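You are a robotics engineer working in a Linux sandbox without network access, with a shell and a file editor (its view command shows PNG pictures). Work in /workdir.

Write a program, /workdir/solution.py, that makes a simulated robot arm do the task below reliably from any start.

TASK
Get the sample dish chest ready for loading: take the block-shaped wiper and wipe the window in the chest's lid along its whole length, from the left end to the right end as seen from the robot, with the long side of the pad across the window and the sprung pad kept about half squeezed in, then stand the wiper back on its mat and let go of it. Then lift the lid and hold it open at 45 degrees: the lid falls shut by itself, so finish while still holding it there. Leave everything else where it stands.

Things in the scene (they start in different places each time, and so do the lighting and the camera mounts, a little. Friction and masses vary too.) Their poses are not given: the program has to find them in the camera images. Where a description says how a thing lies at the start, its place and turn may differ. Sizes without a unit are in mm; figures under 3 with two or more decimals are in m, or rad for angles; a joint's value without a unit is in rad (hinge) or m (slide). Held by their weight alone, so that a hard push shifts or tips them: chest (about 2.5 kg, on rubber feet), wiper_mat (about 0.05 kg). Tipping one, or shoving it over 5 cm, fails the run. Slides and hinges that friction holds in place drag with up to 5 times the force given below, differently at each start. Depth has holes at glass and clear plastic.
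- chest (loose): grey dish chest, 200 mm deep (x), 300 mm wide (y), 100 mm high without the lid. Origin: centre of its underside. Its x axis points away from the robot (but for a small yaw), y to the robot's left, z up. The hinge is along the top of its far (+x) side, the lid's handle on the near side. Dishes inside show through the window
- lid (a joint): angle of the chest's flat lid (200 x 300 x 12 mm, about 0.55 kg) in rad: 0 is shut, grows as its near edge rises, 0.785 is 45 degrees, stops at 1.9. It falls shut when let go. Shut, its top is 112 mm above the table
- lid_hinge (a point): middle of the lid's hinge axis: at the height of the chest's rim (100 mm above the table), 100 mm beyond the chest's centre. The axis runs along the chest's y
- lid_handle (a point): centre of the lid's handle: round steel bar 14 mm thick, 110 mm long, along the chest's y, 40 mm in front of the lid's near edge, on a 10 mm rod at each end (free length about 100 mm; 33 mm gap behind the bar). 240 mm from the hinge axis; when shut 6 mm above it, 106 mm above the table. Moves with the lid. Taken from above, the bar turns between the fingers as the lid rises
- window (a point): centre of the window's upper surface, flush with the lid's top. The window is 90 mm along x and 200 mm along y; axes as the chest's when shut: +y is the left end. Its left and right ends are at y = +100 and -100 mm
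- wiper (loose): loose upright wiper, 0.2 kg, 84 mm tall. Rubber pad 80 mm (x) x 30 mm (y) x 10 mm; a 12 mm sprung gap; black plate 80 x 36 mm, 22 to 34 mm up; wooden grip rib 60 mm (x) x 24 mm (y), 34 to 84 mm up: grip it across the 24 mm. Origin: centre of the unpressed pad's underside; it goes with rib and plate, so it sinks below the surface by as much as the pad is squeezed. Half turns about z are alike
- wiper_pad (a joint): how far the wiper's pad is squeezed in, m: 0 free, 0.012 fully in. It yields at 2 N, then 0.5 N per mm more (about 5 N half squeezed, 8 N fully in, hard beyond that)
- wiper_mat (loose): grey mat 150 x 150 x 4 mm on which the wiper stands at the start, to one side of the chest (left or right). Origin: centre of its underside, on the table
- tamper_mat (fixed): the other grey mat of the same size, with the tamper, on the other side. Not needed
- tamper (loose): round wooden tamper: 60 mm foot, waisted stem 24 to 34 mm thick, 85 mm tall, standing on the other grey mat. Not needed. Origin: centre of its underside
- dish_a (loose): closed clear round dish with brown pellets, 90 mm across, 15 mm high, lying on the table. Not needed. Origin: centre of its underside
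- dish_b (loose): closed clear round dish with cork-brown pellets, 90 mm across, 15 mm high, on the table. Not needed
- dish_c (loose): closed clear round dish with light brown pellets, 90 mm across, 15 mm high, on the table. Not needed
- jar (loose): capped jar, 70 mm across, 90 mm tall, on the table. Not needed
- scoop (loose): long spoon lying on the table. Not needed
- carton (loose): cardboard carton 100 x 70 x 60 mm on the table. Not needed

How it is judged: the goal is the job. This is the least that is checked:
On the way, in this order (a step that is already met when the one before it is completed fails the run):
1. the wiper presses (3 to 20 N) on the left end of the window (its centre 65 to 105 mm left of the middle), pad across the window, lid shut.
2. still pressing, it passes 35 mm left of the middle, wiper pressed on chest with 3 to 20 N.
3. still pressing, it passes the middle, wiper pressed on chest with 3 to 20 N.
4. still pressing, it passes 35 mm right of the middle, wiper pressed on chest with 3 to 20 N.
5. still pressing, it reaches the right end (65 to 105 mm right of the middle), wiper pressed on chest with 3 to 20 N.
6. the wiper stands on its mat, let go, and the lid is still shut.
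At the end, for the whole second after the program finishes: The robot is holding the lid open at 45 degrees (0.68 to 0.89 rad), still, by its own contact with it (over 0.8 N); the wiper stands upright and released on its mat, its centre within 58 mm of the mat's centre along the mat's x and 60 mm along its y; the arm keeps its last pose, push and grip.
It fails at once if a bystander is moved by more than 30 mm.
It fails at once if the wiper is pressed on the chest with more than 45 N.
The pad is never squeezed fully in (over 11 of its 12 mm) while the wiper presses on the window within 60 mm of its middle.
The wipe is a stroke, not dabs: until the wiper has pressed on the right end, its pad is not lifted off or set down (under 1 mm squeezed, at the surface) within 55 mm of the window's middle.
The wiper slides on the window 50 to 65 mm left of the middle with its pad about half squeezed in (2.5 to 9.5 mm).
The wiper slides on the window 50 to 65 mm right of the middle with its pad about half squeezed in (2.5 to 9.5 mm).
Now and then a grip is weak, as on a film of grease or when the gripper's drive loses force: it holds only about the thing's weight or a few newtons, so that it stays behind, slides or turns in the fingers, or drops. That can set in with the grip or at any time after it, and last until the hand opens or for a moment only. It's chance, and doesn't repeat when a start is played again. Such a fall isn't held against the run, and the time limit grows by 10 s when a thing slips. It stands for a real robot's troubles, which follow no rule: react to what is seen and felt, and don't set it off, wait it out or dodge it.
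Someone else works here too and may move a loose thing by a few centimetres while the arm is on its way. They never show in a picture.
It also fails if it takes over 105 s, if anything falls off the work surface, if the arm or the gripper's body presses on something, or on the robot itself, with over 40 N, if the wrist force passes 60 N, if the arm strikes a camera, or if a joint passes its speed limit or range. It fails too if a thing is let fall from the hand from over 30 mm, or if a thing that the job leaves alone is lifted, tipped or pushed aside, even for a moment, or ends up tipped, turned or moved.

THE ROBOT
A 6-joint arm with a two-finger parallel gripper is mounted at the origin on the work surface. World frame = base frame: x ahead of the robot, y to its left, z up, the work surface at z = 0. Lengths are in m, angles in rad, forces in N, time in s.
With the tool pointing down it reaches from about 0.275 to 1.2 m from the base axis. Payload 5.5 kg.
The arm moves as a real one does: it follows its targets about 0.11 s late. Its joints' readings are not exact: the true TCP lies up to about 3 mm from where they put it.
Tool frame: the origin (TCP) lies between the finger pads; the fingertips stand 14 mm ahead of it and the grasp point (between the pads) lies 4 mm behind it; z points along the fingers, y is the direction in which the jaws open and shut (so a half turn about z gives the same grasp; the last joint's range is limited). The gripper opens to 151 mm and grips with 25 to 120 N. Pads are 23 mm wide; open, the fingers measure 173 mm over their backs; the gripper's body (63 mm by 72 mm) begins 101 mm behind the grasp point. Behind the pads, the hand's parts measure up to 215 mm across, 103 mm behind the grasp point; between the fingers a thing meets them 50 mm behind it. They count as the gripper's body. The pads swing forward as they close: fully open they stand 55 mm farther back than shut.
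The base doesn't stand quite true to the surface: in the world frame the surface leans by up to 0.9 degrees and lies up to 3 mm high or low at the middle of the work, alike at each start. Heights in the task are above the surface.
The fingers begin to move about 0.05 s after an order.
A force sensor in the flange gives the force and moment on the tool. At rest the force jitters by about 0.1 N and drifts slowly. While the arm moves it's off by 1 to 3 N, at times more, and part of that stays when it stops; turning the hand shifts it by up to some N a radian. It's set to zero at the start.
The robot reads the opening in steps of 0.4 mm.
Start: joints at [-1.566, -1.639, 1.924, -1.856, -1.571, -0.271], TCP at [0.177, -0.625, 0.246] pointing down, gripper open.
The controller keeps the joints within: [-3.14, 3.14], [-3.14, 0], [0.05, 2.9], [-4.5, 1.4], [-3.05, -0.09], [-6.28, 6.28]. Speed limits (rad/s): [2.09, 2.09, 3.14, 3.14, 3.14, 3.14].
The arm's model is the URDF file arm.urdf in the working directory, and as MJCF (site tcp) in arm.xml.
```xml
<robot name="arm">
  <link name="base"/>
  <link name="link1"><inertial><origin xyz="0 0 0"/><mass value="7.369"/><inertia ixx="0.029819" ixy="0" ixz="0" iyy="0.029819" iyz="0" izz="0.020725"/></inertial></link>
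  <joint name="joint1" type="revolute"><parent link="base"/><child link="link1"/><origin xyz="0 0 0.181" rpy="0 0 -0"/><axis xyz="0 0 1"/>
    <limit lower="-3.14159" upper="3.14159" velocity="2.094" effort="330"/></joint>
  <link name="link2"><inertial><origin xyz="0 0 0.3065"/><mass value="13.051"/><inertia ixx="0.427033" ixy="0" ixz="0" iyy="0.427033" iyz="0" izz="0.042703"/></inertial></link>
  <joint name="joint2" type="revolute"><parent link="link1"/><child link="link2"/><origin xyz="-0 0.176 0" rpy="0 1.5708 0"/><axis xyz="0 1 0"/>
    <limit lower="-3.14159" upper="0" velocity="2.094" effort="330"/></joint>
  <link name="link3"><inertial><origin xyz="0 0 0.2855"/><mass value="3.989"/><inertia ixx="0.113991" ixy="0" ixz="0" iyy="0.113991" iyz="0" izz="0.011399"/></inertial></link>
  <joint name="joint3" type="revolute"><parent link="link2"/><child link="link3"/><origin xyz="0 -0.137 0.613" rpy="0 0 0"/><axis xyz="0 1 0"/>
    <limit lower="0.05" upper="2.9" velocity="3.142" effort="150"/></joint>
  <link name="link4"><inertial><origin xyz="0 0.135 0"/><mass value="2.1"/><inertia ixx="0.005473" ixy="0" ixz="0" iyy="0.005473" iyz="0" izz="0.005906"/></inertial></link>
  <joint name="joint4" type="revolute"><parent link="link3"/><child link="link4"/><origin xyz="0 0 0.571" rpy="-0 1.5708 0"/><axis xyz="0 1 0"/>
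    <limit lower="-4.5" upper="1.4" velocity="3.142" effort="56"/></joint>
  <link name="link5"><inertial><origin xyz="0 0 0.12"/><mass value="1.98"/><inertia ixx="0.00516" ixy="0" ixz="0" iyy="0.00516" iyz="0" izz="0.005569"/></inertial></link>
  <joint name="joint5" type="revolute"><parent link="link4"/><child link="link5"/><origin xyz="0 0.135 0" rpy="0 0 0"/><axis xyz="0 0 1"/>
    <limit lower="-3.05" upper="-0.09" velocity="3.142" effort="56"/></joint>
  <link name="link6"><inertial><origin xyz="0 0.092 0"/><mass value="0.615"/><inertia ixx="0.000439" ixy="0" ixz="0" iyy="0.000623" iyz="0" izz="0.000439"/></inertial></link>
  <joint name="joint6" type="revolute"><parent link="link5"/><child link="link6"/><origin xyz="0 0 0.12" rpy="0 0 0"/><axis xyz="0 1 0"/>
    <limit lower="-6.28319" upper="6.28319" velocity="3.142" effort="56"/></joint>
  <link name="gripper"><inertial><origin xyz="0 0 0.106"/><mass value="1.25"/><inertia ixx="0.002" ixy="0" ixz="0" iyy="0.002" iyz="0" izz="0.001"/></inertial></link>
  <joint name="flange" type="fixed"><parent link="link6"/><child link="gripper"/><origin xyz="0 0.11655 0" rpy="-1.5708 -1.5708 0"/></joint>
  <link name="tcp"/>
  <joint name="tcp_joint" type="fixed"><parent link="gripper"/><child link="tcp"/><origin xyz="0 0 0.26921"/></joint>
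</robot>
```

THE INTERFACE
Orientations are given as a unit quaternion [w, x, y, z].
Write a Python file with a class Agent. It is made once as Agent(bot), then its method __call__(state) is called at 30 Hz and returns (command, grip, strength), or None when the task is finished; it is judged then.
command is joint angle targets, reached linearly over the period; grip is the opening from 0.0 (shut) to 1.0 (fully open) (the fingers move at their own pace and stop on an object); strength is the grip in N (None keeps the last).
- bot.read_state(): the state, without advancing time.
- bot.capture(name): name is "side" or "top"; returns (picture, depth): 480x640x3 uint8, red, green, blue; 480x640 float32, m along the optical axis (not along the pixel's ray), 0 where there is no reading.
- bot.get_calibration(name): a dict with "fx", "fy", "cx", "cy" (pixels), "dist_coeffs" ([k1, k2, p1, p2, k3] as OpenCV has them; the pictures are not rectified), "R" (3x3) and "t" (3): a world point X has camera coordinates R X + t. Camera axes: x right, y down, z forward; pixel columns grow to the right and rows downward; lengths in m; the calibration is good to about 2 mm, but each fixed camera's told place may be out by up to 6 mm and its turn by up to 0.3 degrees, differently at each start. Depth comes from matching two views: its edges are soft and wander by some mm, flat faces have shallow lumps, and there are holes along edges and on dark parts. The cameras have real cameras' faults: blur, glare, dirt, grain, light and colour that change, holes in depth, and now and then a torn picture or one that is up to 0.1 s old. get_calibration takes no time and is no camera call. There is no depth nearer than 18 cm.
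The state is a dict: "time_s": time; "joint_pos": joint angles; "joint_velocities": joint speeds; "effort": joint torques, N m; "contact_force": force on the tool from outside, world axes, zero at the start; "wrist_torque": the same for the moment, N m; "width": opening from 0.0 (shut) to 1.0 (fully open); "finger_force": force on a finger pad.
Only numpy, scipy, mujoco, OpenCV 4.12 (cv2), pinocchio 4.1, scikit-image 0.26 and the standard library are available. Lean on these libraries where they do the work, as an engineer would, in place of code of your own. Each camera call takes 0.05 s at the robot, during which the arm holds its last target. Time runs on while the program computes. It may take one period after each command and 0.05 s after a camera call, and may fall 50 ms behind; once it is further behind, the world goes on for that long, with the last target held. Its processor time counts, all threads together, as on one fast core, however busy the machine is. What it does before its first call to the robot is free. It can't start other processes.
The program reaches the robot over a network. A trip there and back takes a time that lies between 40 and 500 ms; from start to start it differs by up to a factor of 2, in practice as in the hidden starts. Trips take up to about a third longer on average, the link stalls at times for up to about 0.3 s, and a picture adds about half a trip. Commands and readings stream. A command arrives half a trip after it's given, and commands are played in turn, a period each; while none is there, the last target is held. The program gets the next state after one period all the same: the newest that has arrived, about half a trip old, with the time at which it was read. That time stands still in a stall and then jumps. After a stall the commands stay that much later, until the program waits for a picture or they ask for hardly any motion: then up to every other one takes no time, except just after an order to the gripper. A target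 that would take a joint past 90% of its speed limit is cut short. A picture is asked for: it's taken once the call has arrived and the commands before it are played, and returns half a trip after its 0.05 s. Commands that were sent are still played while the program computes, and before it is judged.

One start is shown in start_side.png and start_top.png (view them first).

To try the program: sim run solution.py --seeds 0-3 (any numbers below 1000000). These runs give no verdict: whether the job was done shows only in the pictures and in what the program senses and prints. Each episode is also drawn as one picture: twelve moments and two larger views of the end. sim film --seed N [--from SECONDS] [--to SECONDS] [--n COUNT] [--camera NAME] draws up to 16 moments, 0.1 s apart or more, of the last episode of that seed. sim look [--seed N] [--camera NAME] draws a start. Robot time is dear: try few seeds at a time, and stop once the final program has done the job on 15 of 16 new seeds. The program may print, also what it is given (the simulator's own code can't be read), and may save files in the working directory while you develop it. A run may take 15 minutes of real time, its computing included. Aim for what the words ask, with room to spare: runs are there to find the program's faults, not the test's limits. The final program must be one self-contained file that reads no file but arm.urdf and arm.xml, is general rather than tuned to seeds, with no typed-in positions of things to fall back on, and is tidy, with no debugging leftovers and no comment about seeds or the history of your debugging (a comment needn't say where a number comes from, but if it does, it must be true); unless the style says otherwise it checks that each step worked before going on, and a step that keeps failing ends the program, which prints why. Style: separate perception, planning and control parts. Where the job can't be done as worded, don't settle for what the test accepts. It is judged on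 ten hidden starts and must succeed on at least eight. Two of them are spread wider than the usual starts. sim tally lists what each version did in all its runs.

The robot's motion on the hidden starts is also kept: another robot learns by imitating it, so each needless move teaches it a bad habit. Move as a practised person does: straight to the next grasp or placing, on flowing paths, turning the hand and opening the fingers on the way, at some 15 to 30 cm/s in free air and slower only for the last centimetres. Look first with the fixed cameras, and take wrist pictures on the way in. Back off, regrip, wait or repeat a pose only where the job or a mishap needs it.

View /workdir/start_side.png

View /workdir/start_top.png

```bash
cd /workdir; ls -la; cat arm.xml; sim --help; sim run --help; nproc
```

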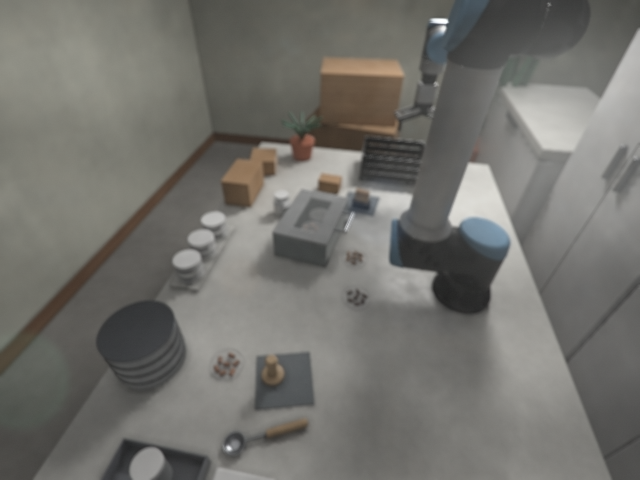

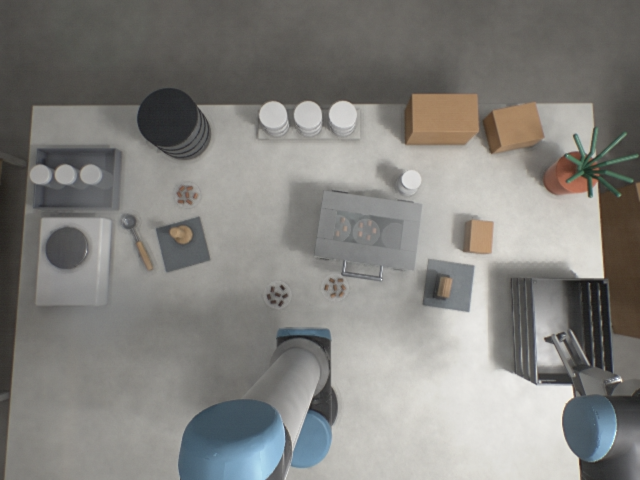

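```text
total 624
drwxr-xr-x  3 agent agent   4096 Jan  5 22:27 .
drwxr-xr-x 23 root  root    4096 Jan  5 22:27 ..
-rw-r--r--  1 agent agent   2863 Jan  1  1970 arm.urdf
-rw-r--r--  1 agent agent   1917 Jan  1  1970 arm.xml
drwxr-xr-x  2 agent agent   4096 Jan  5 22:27 pics
-rw-r--r--  1 agent agent 277824 Jan  1  1970 start_side.png
-rw-r--r--  1 agent agent 336883 Jan  1  1970 start_top.png
<mujoco model="arm">
  <compiler angle="radian" eulerseq="XYZ"/>
  <worldbody>
    <body name="link1" pos="0 0 0.181" euler="0 0 -0">
      <joint name="joint1" axis="0 0 1" range="-3.14159 3.14159" armature="7.42"/>
      <inertial pos="0 0 0" mass="7.369" fullinertia="0.029819 0.029819 0.020725 0 0 0"/>
      <body name="link2" pos="-0 0.176 0" euler="0 1.5708 0">
        <joint name="joint2" axis="0 1 0" range="-3.14159 0" armature="7.43"/>
        <inertial pos="0 0 0.3065" mass="13.051" fullinertia="0.427033 0.427033 0.042703 0 0 0"/>
        <body name="link3" pos="0 -0.137 0.613" euler="0 0 0">
          <joint name="joint3" axis="0 1 0" range="0.05 2.9" armature="2.79"/>
          <inertial pos="0 0 0.2855" mass="3.989" fullinertia="0.113991 0.113991 0.011399 0 0 0"/>
          <body name="link4" pos="0 0 0.571" euler="-0 1.5708 0">
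            <joint name="joint4" axis="0 1 0" range="-4.5 1.4" armature="0.85"/>
            <inertial pos="0 0.135 0" mass="2.1" fullinertia="0.005473 0.005473 0.005906 0 0 0"/>
            <body name="link5" pos="0 0.135 0" euler="0 0 0">
              <joint name="joint5" axis="0 0 1" range="-3.05 -0.09" armature="0.842"/>
              <inertial pos="0 0 0.12" mass="1.98" fullinertia="0.00516 0.00516 0.005569 0 0 0"/>
              <body name="link6" pos="0 0 0.12" euler="0 0 0">
                <joint name="joint6" axis="0 1 0" range="-6.28319 6.28319" armature="0.833"/>
                <inertial pos="0 0.092 0" mass="0.615" fullinertia="0.000439 0.000623 0.000439 0 0 0"/>
                <body name="gripper" pos="0 0.11655 0" euler="-1.5708 -1.5708 0">
                  <inertial pos="0 0 0.106" mass="1.25" diaginertia="0.002 0.002 0.001"/>
                  <site name="tcp" pos="0 0 0.26921"/>
                </body>
              </body>
            </body>
          </body>
        </body>
      </body>
    </body>
  </worldbody>
</mujoco>usage: sim [-h] {run,look,film,tally} ...

positional arguments:
  {run,look,film,tally}

options:
  -h, --help            show this help message and exit
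usage: sim run [-h] [--seeds SEEDS] [--film] program

positional arguments:
  program

options:
  -h, --help     show this help message and exit
  --seeds SEEDS
  --film
4
```

```bash
cd /workdir; sim look --help; sim film --help; for s in 1 2 3; do sim look --seed $s; done; ls pics; python -c "import numpy, scipy; print(numpy.__version__, scipy.__version__)"; python -c "import matplotlib; print('mpl')"; python -V
```

```text
usage: sim look [-h] [--seed SEED] [--camera CAMERA]

options:
  -h, --help       show this help message and exit
  --seed SEED
  --camera CAMERA
usage: sim film [-h] [--seed SEED] [--from START] [--to STOP] [--n N]
                [--camera CAMERA]

options:
  -h, --help       show this help message and exit
  --seed SEED
  --from START
  --to STOP
  --n N
  --camera CAMERA
picture: /workdir/pics/look_1.png
picture: /workdir/pics/look_2.png
picture: /workdir/pics/look_3.png
look_1.png
look_2.png
look_3.png
2.3.5 1.16.1
Python 3.13.15
Traceback (most recent call last):
  File "<string>", line 1, in <module>
    import matplotlib; print('mpl')
    ^^^^^^^^^^^^^^^^^
ModuleNotFoundError: No module named 'matplotlib'
```

View /workdir/pics/look_1.png

View /workdir/pics/look_2.png

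View /workdir/pics/look_3.png

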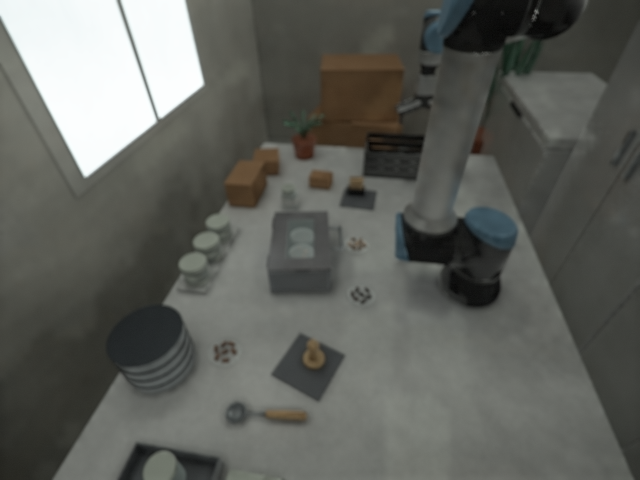

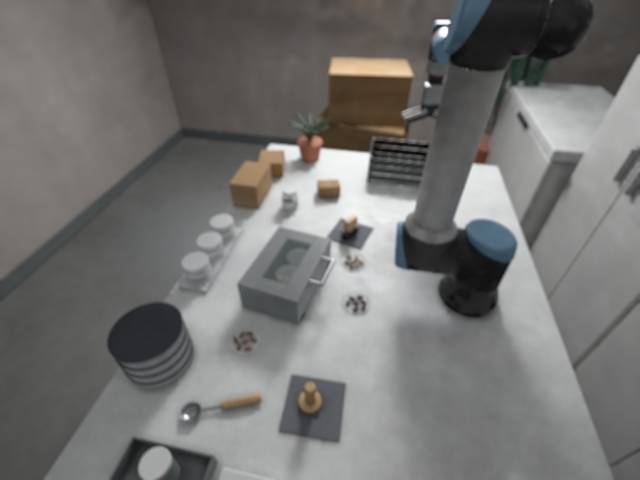

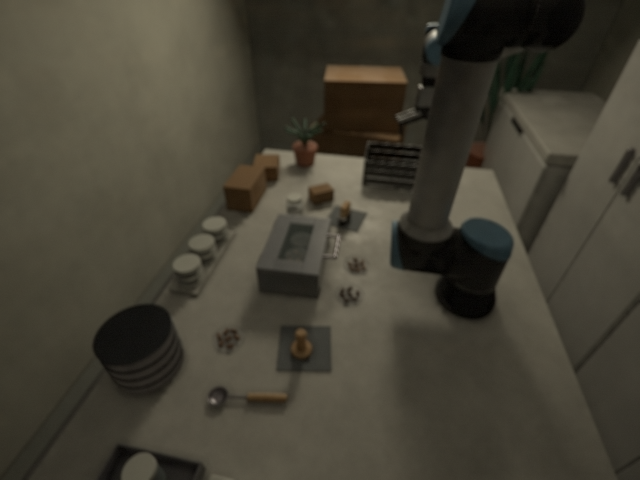

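```bash
cd /workdir; mkdir -p data dev; cat > dev/cap.py <<'E'
import numpy as np, pickle, time, os
class Agent:
    def __init__(s, bot):
        s.bot=bot
    def __call__(s, st):
        b=s.bot; d={'state':st}
        for n in ('top','side'):
            d[n+'_cal']=b.get_calibration(n); d[n]=[]
        for k in range(2):
            for n in ('top','side'):
                d[n].append(b.capture(n)); print(n,b.read_state()['time_s'])
        k=len(os.listdir('/workdir/data'))
        key='%.5f'%d['top_cal']['t'][0]
        pickle.dump(d,open('/workdir/data/c_%s.pkl'%key,'wb'))
        print(key, st)
        return None
E
time sim run dev/cap.py --seeds 0-3; ls data
```

```text
seed 0: ran (2.73 s)
  peaks (forces smoothed over 0.04 s; joint_speed as a share of its limit): {'wrist_N': 0.04, 'joint_speed': 0.0}
  printed:
    top 0.25
    side 0.6167
    top 0.9833
    side 1.3
    -0.05828 {'time_s': 0.0, 'joint_pos': array([-1.56600113, -1.63870042,  1.92420194, -1.85629942, -1.57079955,
           -0.27100303]), 'joint_velocities': array([ 0.00058348, -0.00063499, -0.00062736, -0.00129478, -0.00052809,
            0.00018795]), 'effort': array([ 1.93496923e-02, -4.10811450e+01, -4.71258884e+01, -4.53522598e+00,
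           -1.14919598e-02,  6.21059048e-03]), 'contact_force': array([0., 0., 0.]), 'wrist_torque': array([-4.09593247e-05, -5.76310784e-04,  3.48616387e-04]), 'finger_force': 0.0, 'width': 1.0010212201591513}
seed 1: ran (2.89 s)
  peaks (forces smoothed over 0.04 s; joint_speed as a share of its limit): {'wrist_N': 0.04, 'joint_speed': 0.0}
  printed:
    top 0.275
    side 0.675
    top 1.0917
    side 1.4667
    -0.03672 {'time_s': 0.0, 'joint_pos': array([-1.56599973, -1.63869914,  1.92419999, -1.85630081, -1.57079916,
           -0.27099934]), 'joint_velocities': array([-0.00046339,  0.00010298, -0.00040408, -0.00072773,  0.00238501,
            0.00150885]), 'effort': array([ 2.28120129e-02, -4.11020816e+01, -4.71179862e+01, -4.53285489e+00,
            6.15125538e-03,  1.46923290e-02]), 'contact_force': array([0., 0., 0.]), 'wrist_torque': array([0.00667977, 0.00445292, 0.00251701]), 'finger_force': 0.0, 'width': 1.0010212201591513}
seed 2: ran (2.73 s)
  peaks (forces smoothed over 0.04 s; joint_speed as a share of its limit): {'wrist_N': 0.04, 'joint_speed': 0.0}
  printed:
    top 0.2833
    side 0.625
    top 0.9417
    side 1.3
    -0.06977 {'time_s': 0.0, 'joint_pos': array([-1.56599785, -1.63869909,  1.92420089, -1.85629955, -1.57080068,
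           -0.27099822]), 'joint_velocities': array([-0.00065217, -0.00084219,  0.00185135, -0.00011852,  0.00165148,
           -0.0009252 ]), 'effort': array([ 1.94070493e-02, -4.11161554e+01, -4.71265124e+01, -4.53554428e+00,
           -1.00432152e-02, -1.16768567e-02]), 'contact_force': array([0., 0., 0.]), 'wrist_torque': array([-0.00010254,  0.00097042,  0.00073179]), 'finger_force': 0.0, 'width': 1.0010212201591513}
seed 3: ran (2.76 s)
  peaks (forces smoothed over 0.04 s; joint_speed as a share of its limit): {'wrist_N': 0.04, 'joint_speed': 0.0}
  printed:
    top 0.25
    side 0.65
    top 1.0
    side 1.3667
    -0.04720 {'time_s': 0.0, 'joint_pos': array([-1.5659992 , -1.63869935,  1.9241995 , -1.85629971, -1.57079728,
           -0.27100007]), 'joint_velocities': array([-0.00090148,  0.0005925 ,  0.00105433,  0.00018283,  0.00043512,
           -0.0005697 ]), 'effort': array([ 6.04390070e-03, -4.11398009e+01, -4.71301094e+01, -4.51763181e+00,
           -2.50895309e-03, -2.46552651e-03]), 'contact_force': array([0., 0., 0.]), 'wrist_torque': array([-0.00525861,  0.00082364,  0.00400877]), 'finger_force': 0.0, 'width': 1.0010212201591513}
4 run
c_-0.03672.pkl
c_-0.04720.pkl
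c_-0.05828.pkl
c_-0.06977.pkl

real	0m4.589s
user	0m0.020s
sys	0m0.004s
```

```bash
cd /workdir; mv data/c_-0.05828.pkl data/s0.pkl; mv data/c_-0.03672.pkl data/s1.pkl; mv data/c_-0.06977.pkl data/s2.pkl; mv data/c_-0.04720.pkl data/s3.pkl
for s in 4 5 6 7 8 9 10 11 12 13 14 15; do sim run dev/cap.py --seeds $s >/dev/null; mv data/c_*.pkl data/s$s.pkl; done
cat > dev/v1.py <<'E'
import numpy as np, pickle, cv2
np.set_printoptions(precision=4,suppress=True)
ims=[]
for s in range(16):
    d=pickle.load(open(f'data/s{s}.pkl','rb'))
    ims.append(d['top'][0][0][60:400,:,::-1])
    if s<4:
      for n in('top','side'):
        c=d[n+'_cal']; print(n,c['fx'],c['fy'],c['cx'],c['cy'],c['dist_coeffs'],-np.array(c['R']).T@c['t'],np.array(c['R'])[2])
cv2.imwrite('pics/tops.png',np.vstack([np.hstack(ims[i:i+3]) for i in range(0,15,3)]))
d=pickle.load(open(f'data/s0.pkl','rb'))
D=d['top'][0][1]; m=np.median(D[300:400,100:200])
v=cv2.applyColorMap(np.clip((m-D+.03)/.18*255,0,255).astype('u1'),cv2.COLORMAP_TURBO); v[D==0]=0
cv2.imwrite('pics/d.png',cv2.resize(v,None,fx=2,fy=2,interpolation=0))
E
python dev/v1.py
```

View /workdir/pics/tops.png

View /workdir/pics/d.png

```text
top 387.2 387.2 323.5 238.7 [0. 0. 0. 0. 0.] [ 0.3957 -0.0529  1.2428] [ 0.1036 -0.0074 -0.9946]
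side 350.0733333333333 350.0733333333333 318.3 240.21333333333334 [0. 0. 0. 0. 0.] [0.3491 0.8398 0.8688] [ 0.1389 -0.7475 -0.6496]
top 387.2 387.2 323.5 238.7 [0. 0. 0. 0. 0.] [ 0.3781 -0.0422  1.2638] [ 0.1129 -0.0039 -0.9936]
side 350.0733333333333 350.0733333333333 318.3 240.21333333333334 [0. 0. 0. 0. 0.] [0.3486 0.8542 0.8831] [ 0.1352 -0.7437 -0.6547]
top 387.2 387.2 323.5 238.7 [0. 0. 0. 0. 0.] [ 0.3895 -0.0252  1.269 ] [ 0.1086 -0.0289 -0.9937]
side 350.0733333333333 350.0733333333333 318.3 240.21333333333334 [0. 0. 0. 0. 0.] [0.3448 0.8582 0.9048] [ 0.1503 -0.7397 -0.6559]
top 387.2 387.2 323.5 238.7 [0. 0. 0. 0. 0.] [ 0.4025 -0.042   1.2701] [ 0.0787  0.0052 -0.9969]
side 350.0733333333333 350.0733333333333 318.3 240.21333333333334 [0. 0. 0. 0. 0.] [0.3287 0.8637 0.8693] [ 0.1424 -0.7654 -0.6276]
```

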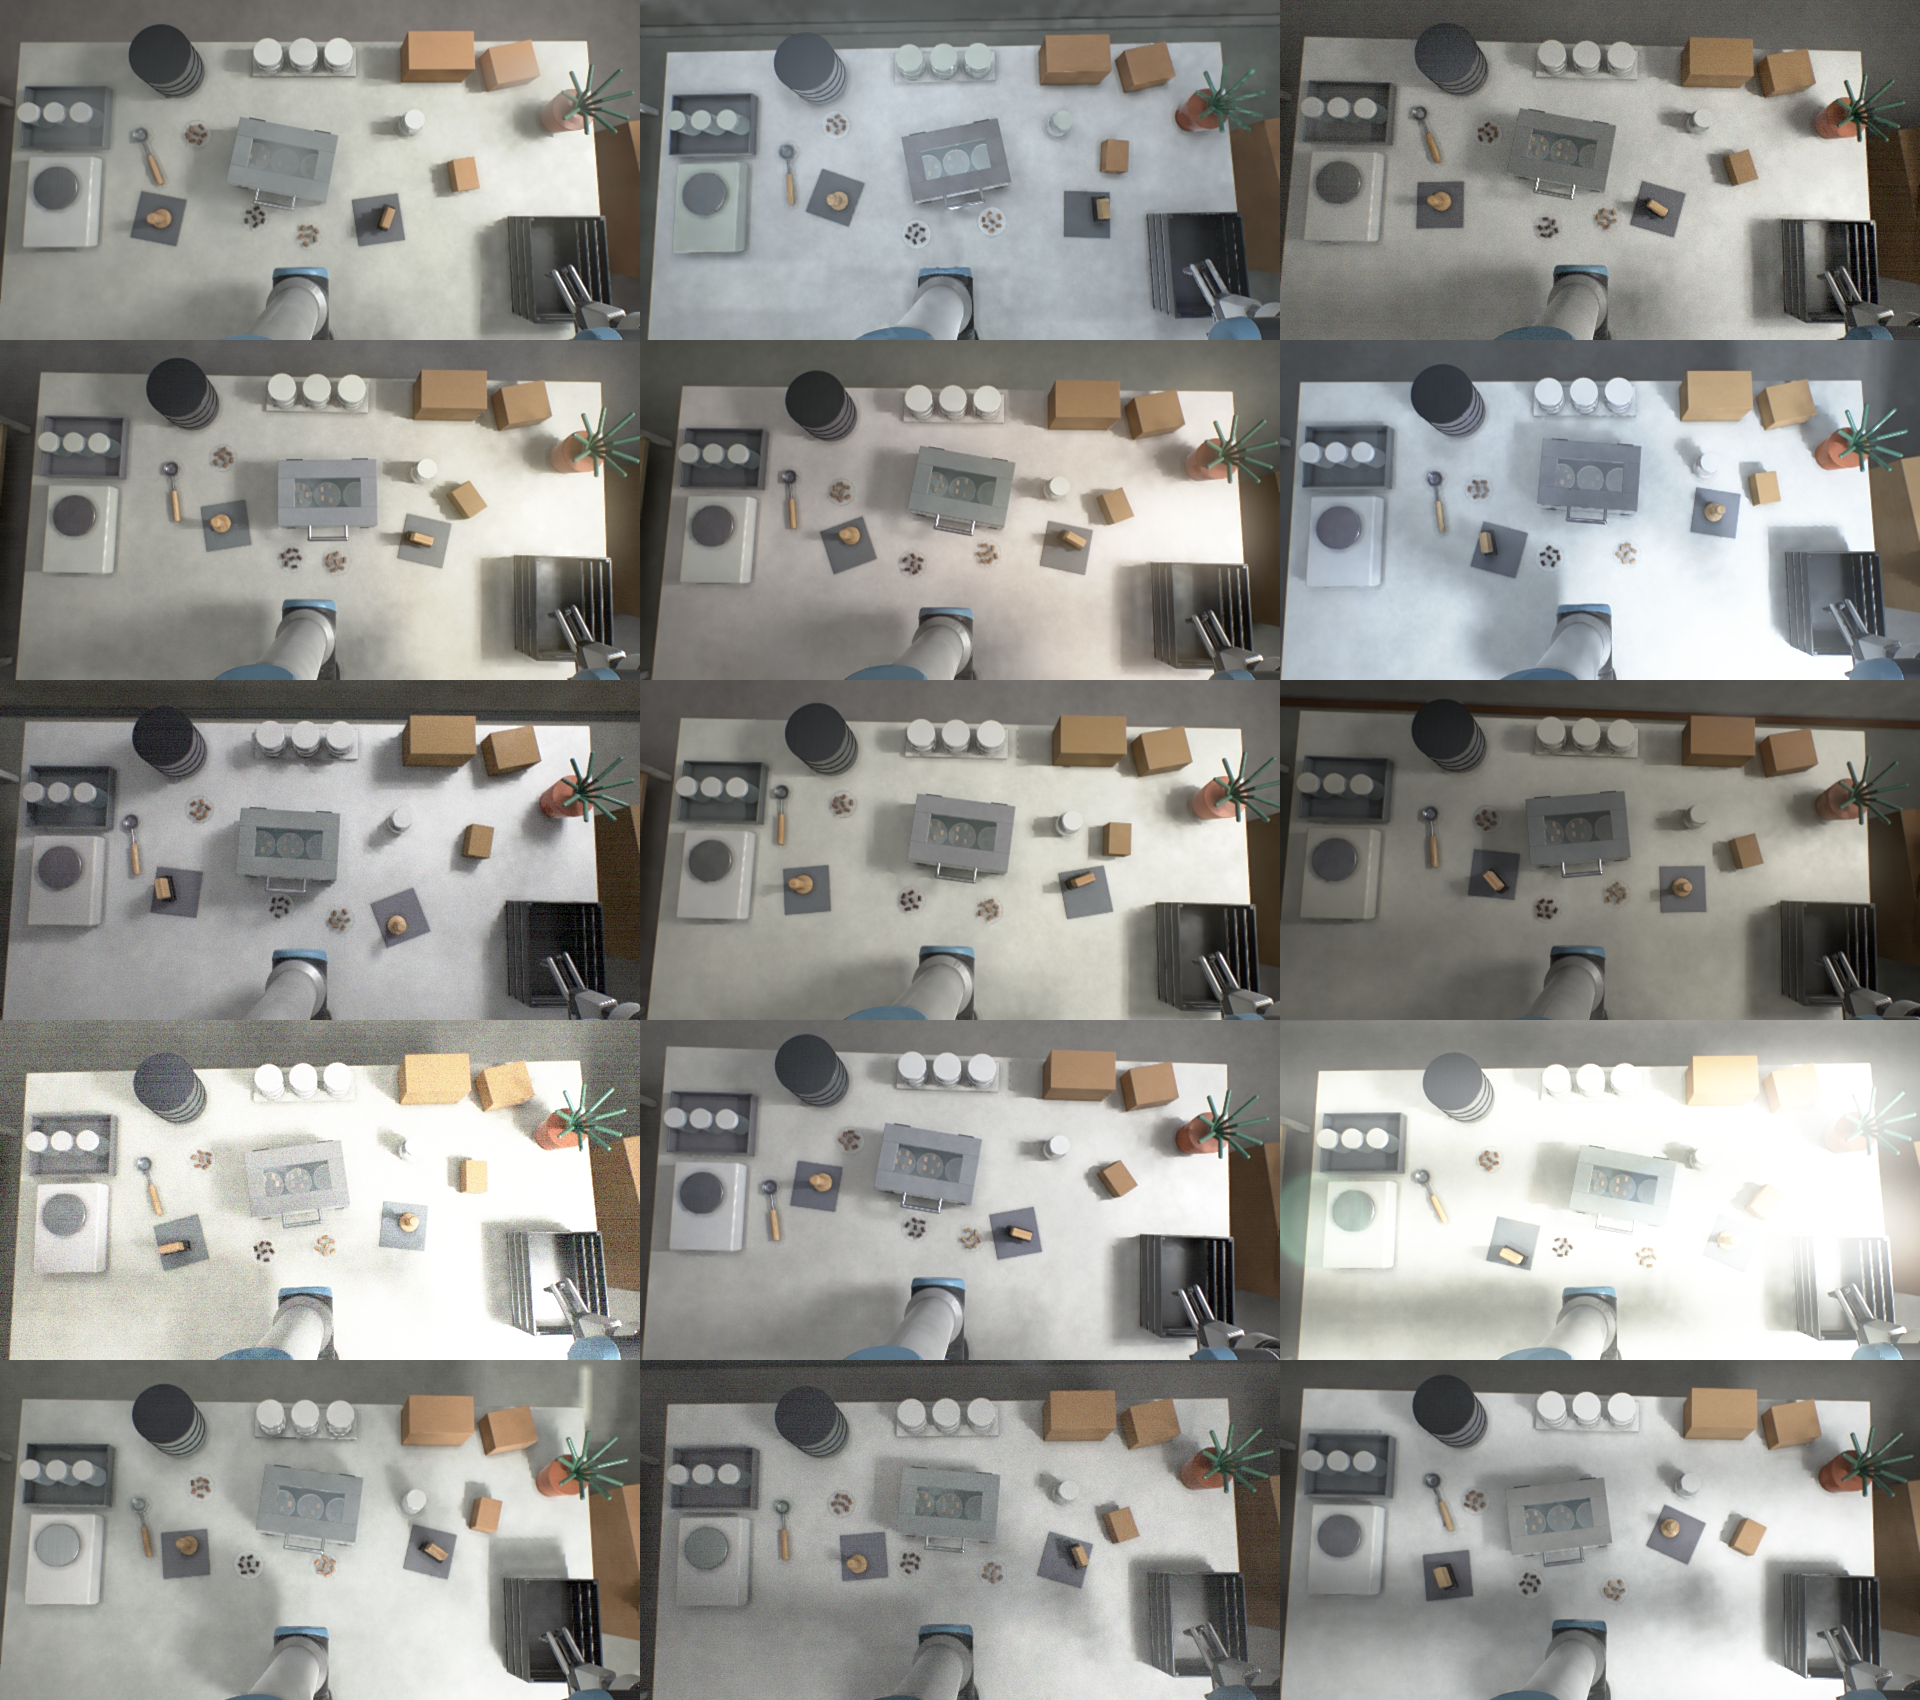

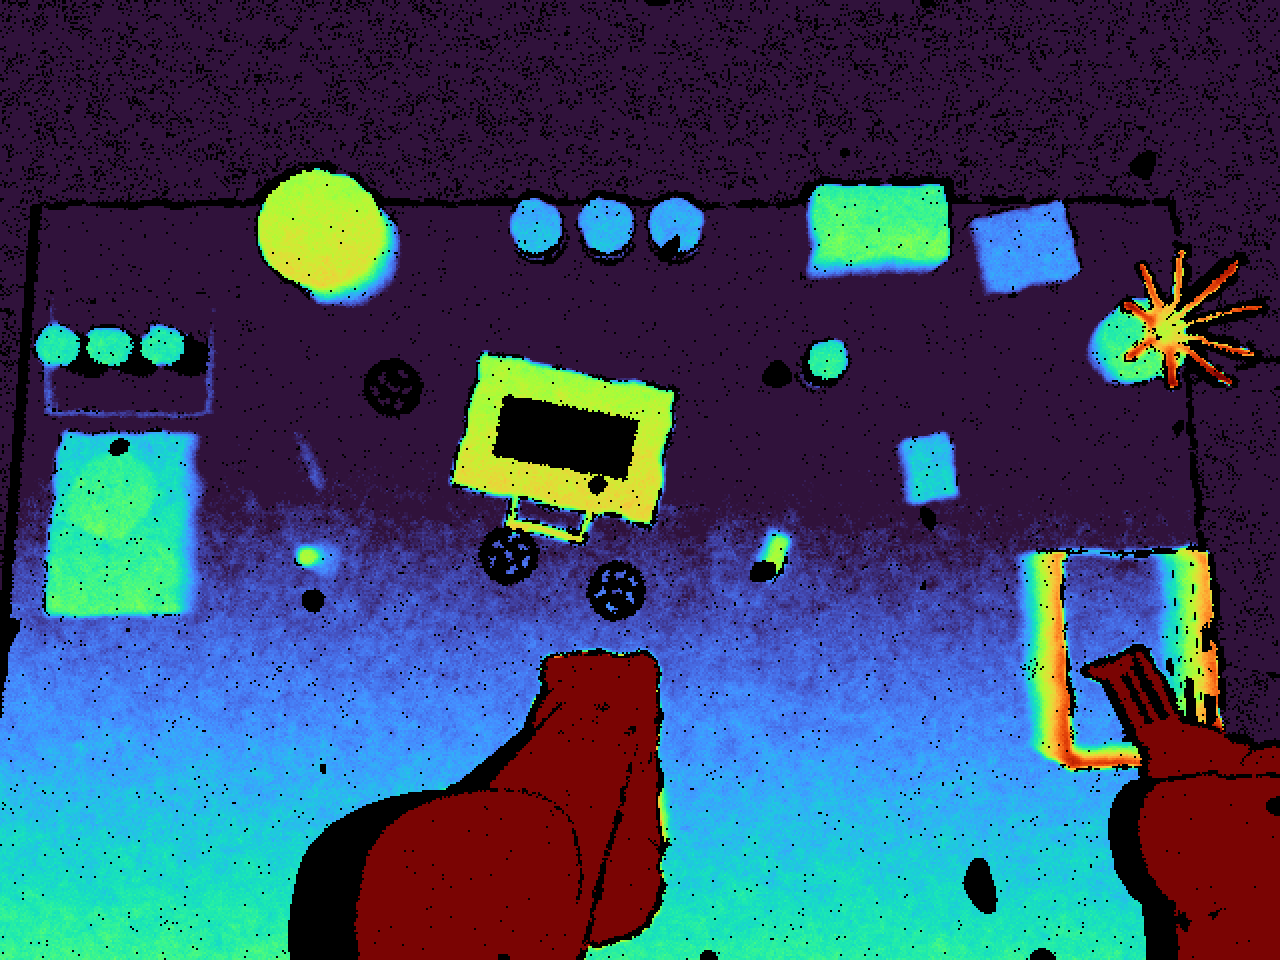

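```bash
cd /workdir; cat > dev/v2.py <<'E'
import numpy as np, pickle, cv2
np.set_printoptions(precision=4,suppress=True)
def cloud(c,D):
    v,u=np.mgrid[:480,:640]; R=np.array(c['R']); o=-R.T@c['t']
    r=np.stack([(u-c['cx'])/c['fx'],(v-c['cy'])/c['fy'],np.ones(u.shape)],-1)@R
    return o+r*D[...,None]
def plane(P,D):
    m=(D>0)&(P[...,0]>.2)&(P[...,0]<.8)&(abs(P[...,1])<.55)&(abs(P[...,2])<.03)
    p=P[m]; A=np.c_[p[:,0]-.5,p[:,1],np.ones(len(p))]; k=np.ones(len(p),bool)
    for t in(.01,.005,.004,.004):
        w=np.linalg.lstsq(A[k],p[k,2],rcond=None)[0]; k=abs(A@w-p[:,2])<t
    return w,np.std((A@w-p[:,2])[k])
def proj(c,X):
    x=np.array(c['R'])@X+c['t']; return int(x[0]/x[2]*c['fx']+c['cx']),int(x[1]/x[2]*c['fy']+c['cy'])
px={0:(387,277),1:(462,268),2:(376,268),3:(420,259),4:(433,260),5:(206,262),6:(163,269),7:(441,260),8:(213,260),9:(172,288),10:(380,274),11:(230,295),12:(435,251),13:(439,255),14:(162,276)}
rows=[]
for s in range(15):
    d=pickle.load(open(f'data/s{s}.pkl','rb')); row=[]; out=[]
    c=d['top_cal']; R=np.array(c['R']); o=-R.T@c['t']; r=np.array([(px[s][0]-c['cx'])/c['fx'],(px[s][1]-c['cy'])/c['fy'],1])@R; X=o+r*(.07-o[2])/r[2]
    for n in('top','side'):
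        c=d[n+'_cal']; u,v=proj(c,X); sl=np.s_[v-25:v+25,u-25:u+25]
        row.append(d[n][0][0][sl][...,::-1])
        for k in range(2):
            D=d[n][k][1]; P=cloud(c,D); w,sd=plane(P,D); 
            if k==0 or s<3: out+=[np.r_[np.degrees(w[:2]),w[2]*1e3,sd*1e3].round(2)]
            H=P[...,2]-(w[0]*(P[...,0]-.5)+w[1]*P[...,1]+w[2])
            V=cv2.applyColorMap(np.clip((H+.01)/.14*255,0,255).astype('u1'),cv2.COLORMAP_TURBO); V[D==0]=0
            row.append(V[sl])
            if s==0 and n=='side': cv2.imwrite('pics/d.png',cv2.resize(V,None,fx=2,fy=2,interpolation=0))
    print(s,*out)
    rows.append(np.hstack(row))
rows.append(rows[0]*0)
cv2.imwrite('pics/w.png',cv2.resize(np.hstack([np.vstack(rows[:8]),np.vstack(rows[8:])]),None,fx=3.3,fy=3.3,interpolation=0))
E
python dev/v2.py
```

View /workdir/pics/w.png

View /workdir/pics/d.png

```text
0 [ 0.17 -0.18  6.75  2.13] [ 0.14 -0.17  6.67  2.13] [-0.01 -0.04 -7.88  1.95] [-0.06 -0.04 -7.88  1.95]
1 [ 0.09  0.01 -2.39  2.14] [ 0.08  0.01 -2.47  2.14] [ 0.04 -0.33 -3.56  1.96] [ 0.05 -0.32 -3.49  1.95]
2 [ 0.38 -0.24  5.33  2.15] [ 0.43 -0.23  5.38  2.14] [ 0.51 -0.18 -4.7   1.98] [ 0.49 -0.13 -4.88  1.96]
3 [ 0.23 -0.48 -0.76  2.15] [ 0.29 -0.62  0.18  1.91]
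4 [ 0.12 -0.31 -5.88  2.15] [ 0.07 -0.12 -9.58  1.92]
5 [ 0.19 -0.24 -4.79  2.14] [ 0.38 -0.12 -3.01  1.91]
6 [ 0.21 -0.54 -3.34  2.15] [ 0.37 -0.34  2.69  1.94]
7 [ 0.4  -0.32 -0.04  2.13] [ 0.25 -0.23 -2.73  1.95]
8 [ 0.21 -0.28  0.98  2.14] [ 0.15 -0.42 -1.65  1.95]
9 [ 0.34 -0.26  0.73  2.14] [  0.03   0.01 -10.74   1.92]
10 [ 0.14 -0.05 -5.97  2.14] [ 0.14 -0.08 -6.86  1.96]
11 [-0.04 -0.35 -2.3   2.15] [ 0.16 -0.2   0.09  1.95]
12 [ 0.38 -0.07 -2.17  2.14] [ 0.29 -0.31  4.56  1.94]
13 [ 0.45 -0.27  3.21  2.15] [-0.02 -0.31 -1.75  1.94]
14 [ 0.28 -0.33 -3.68  2.14] [ 0.32 -0.35 -0.46  1.94]
```

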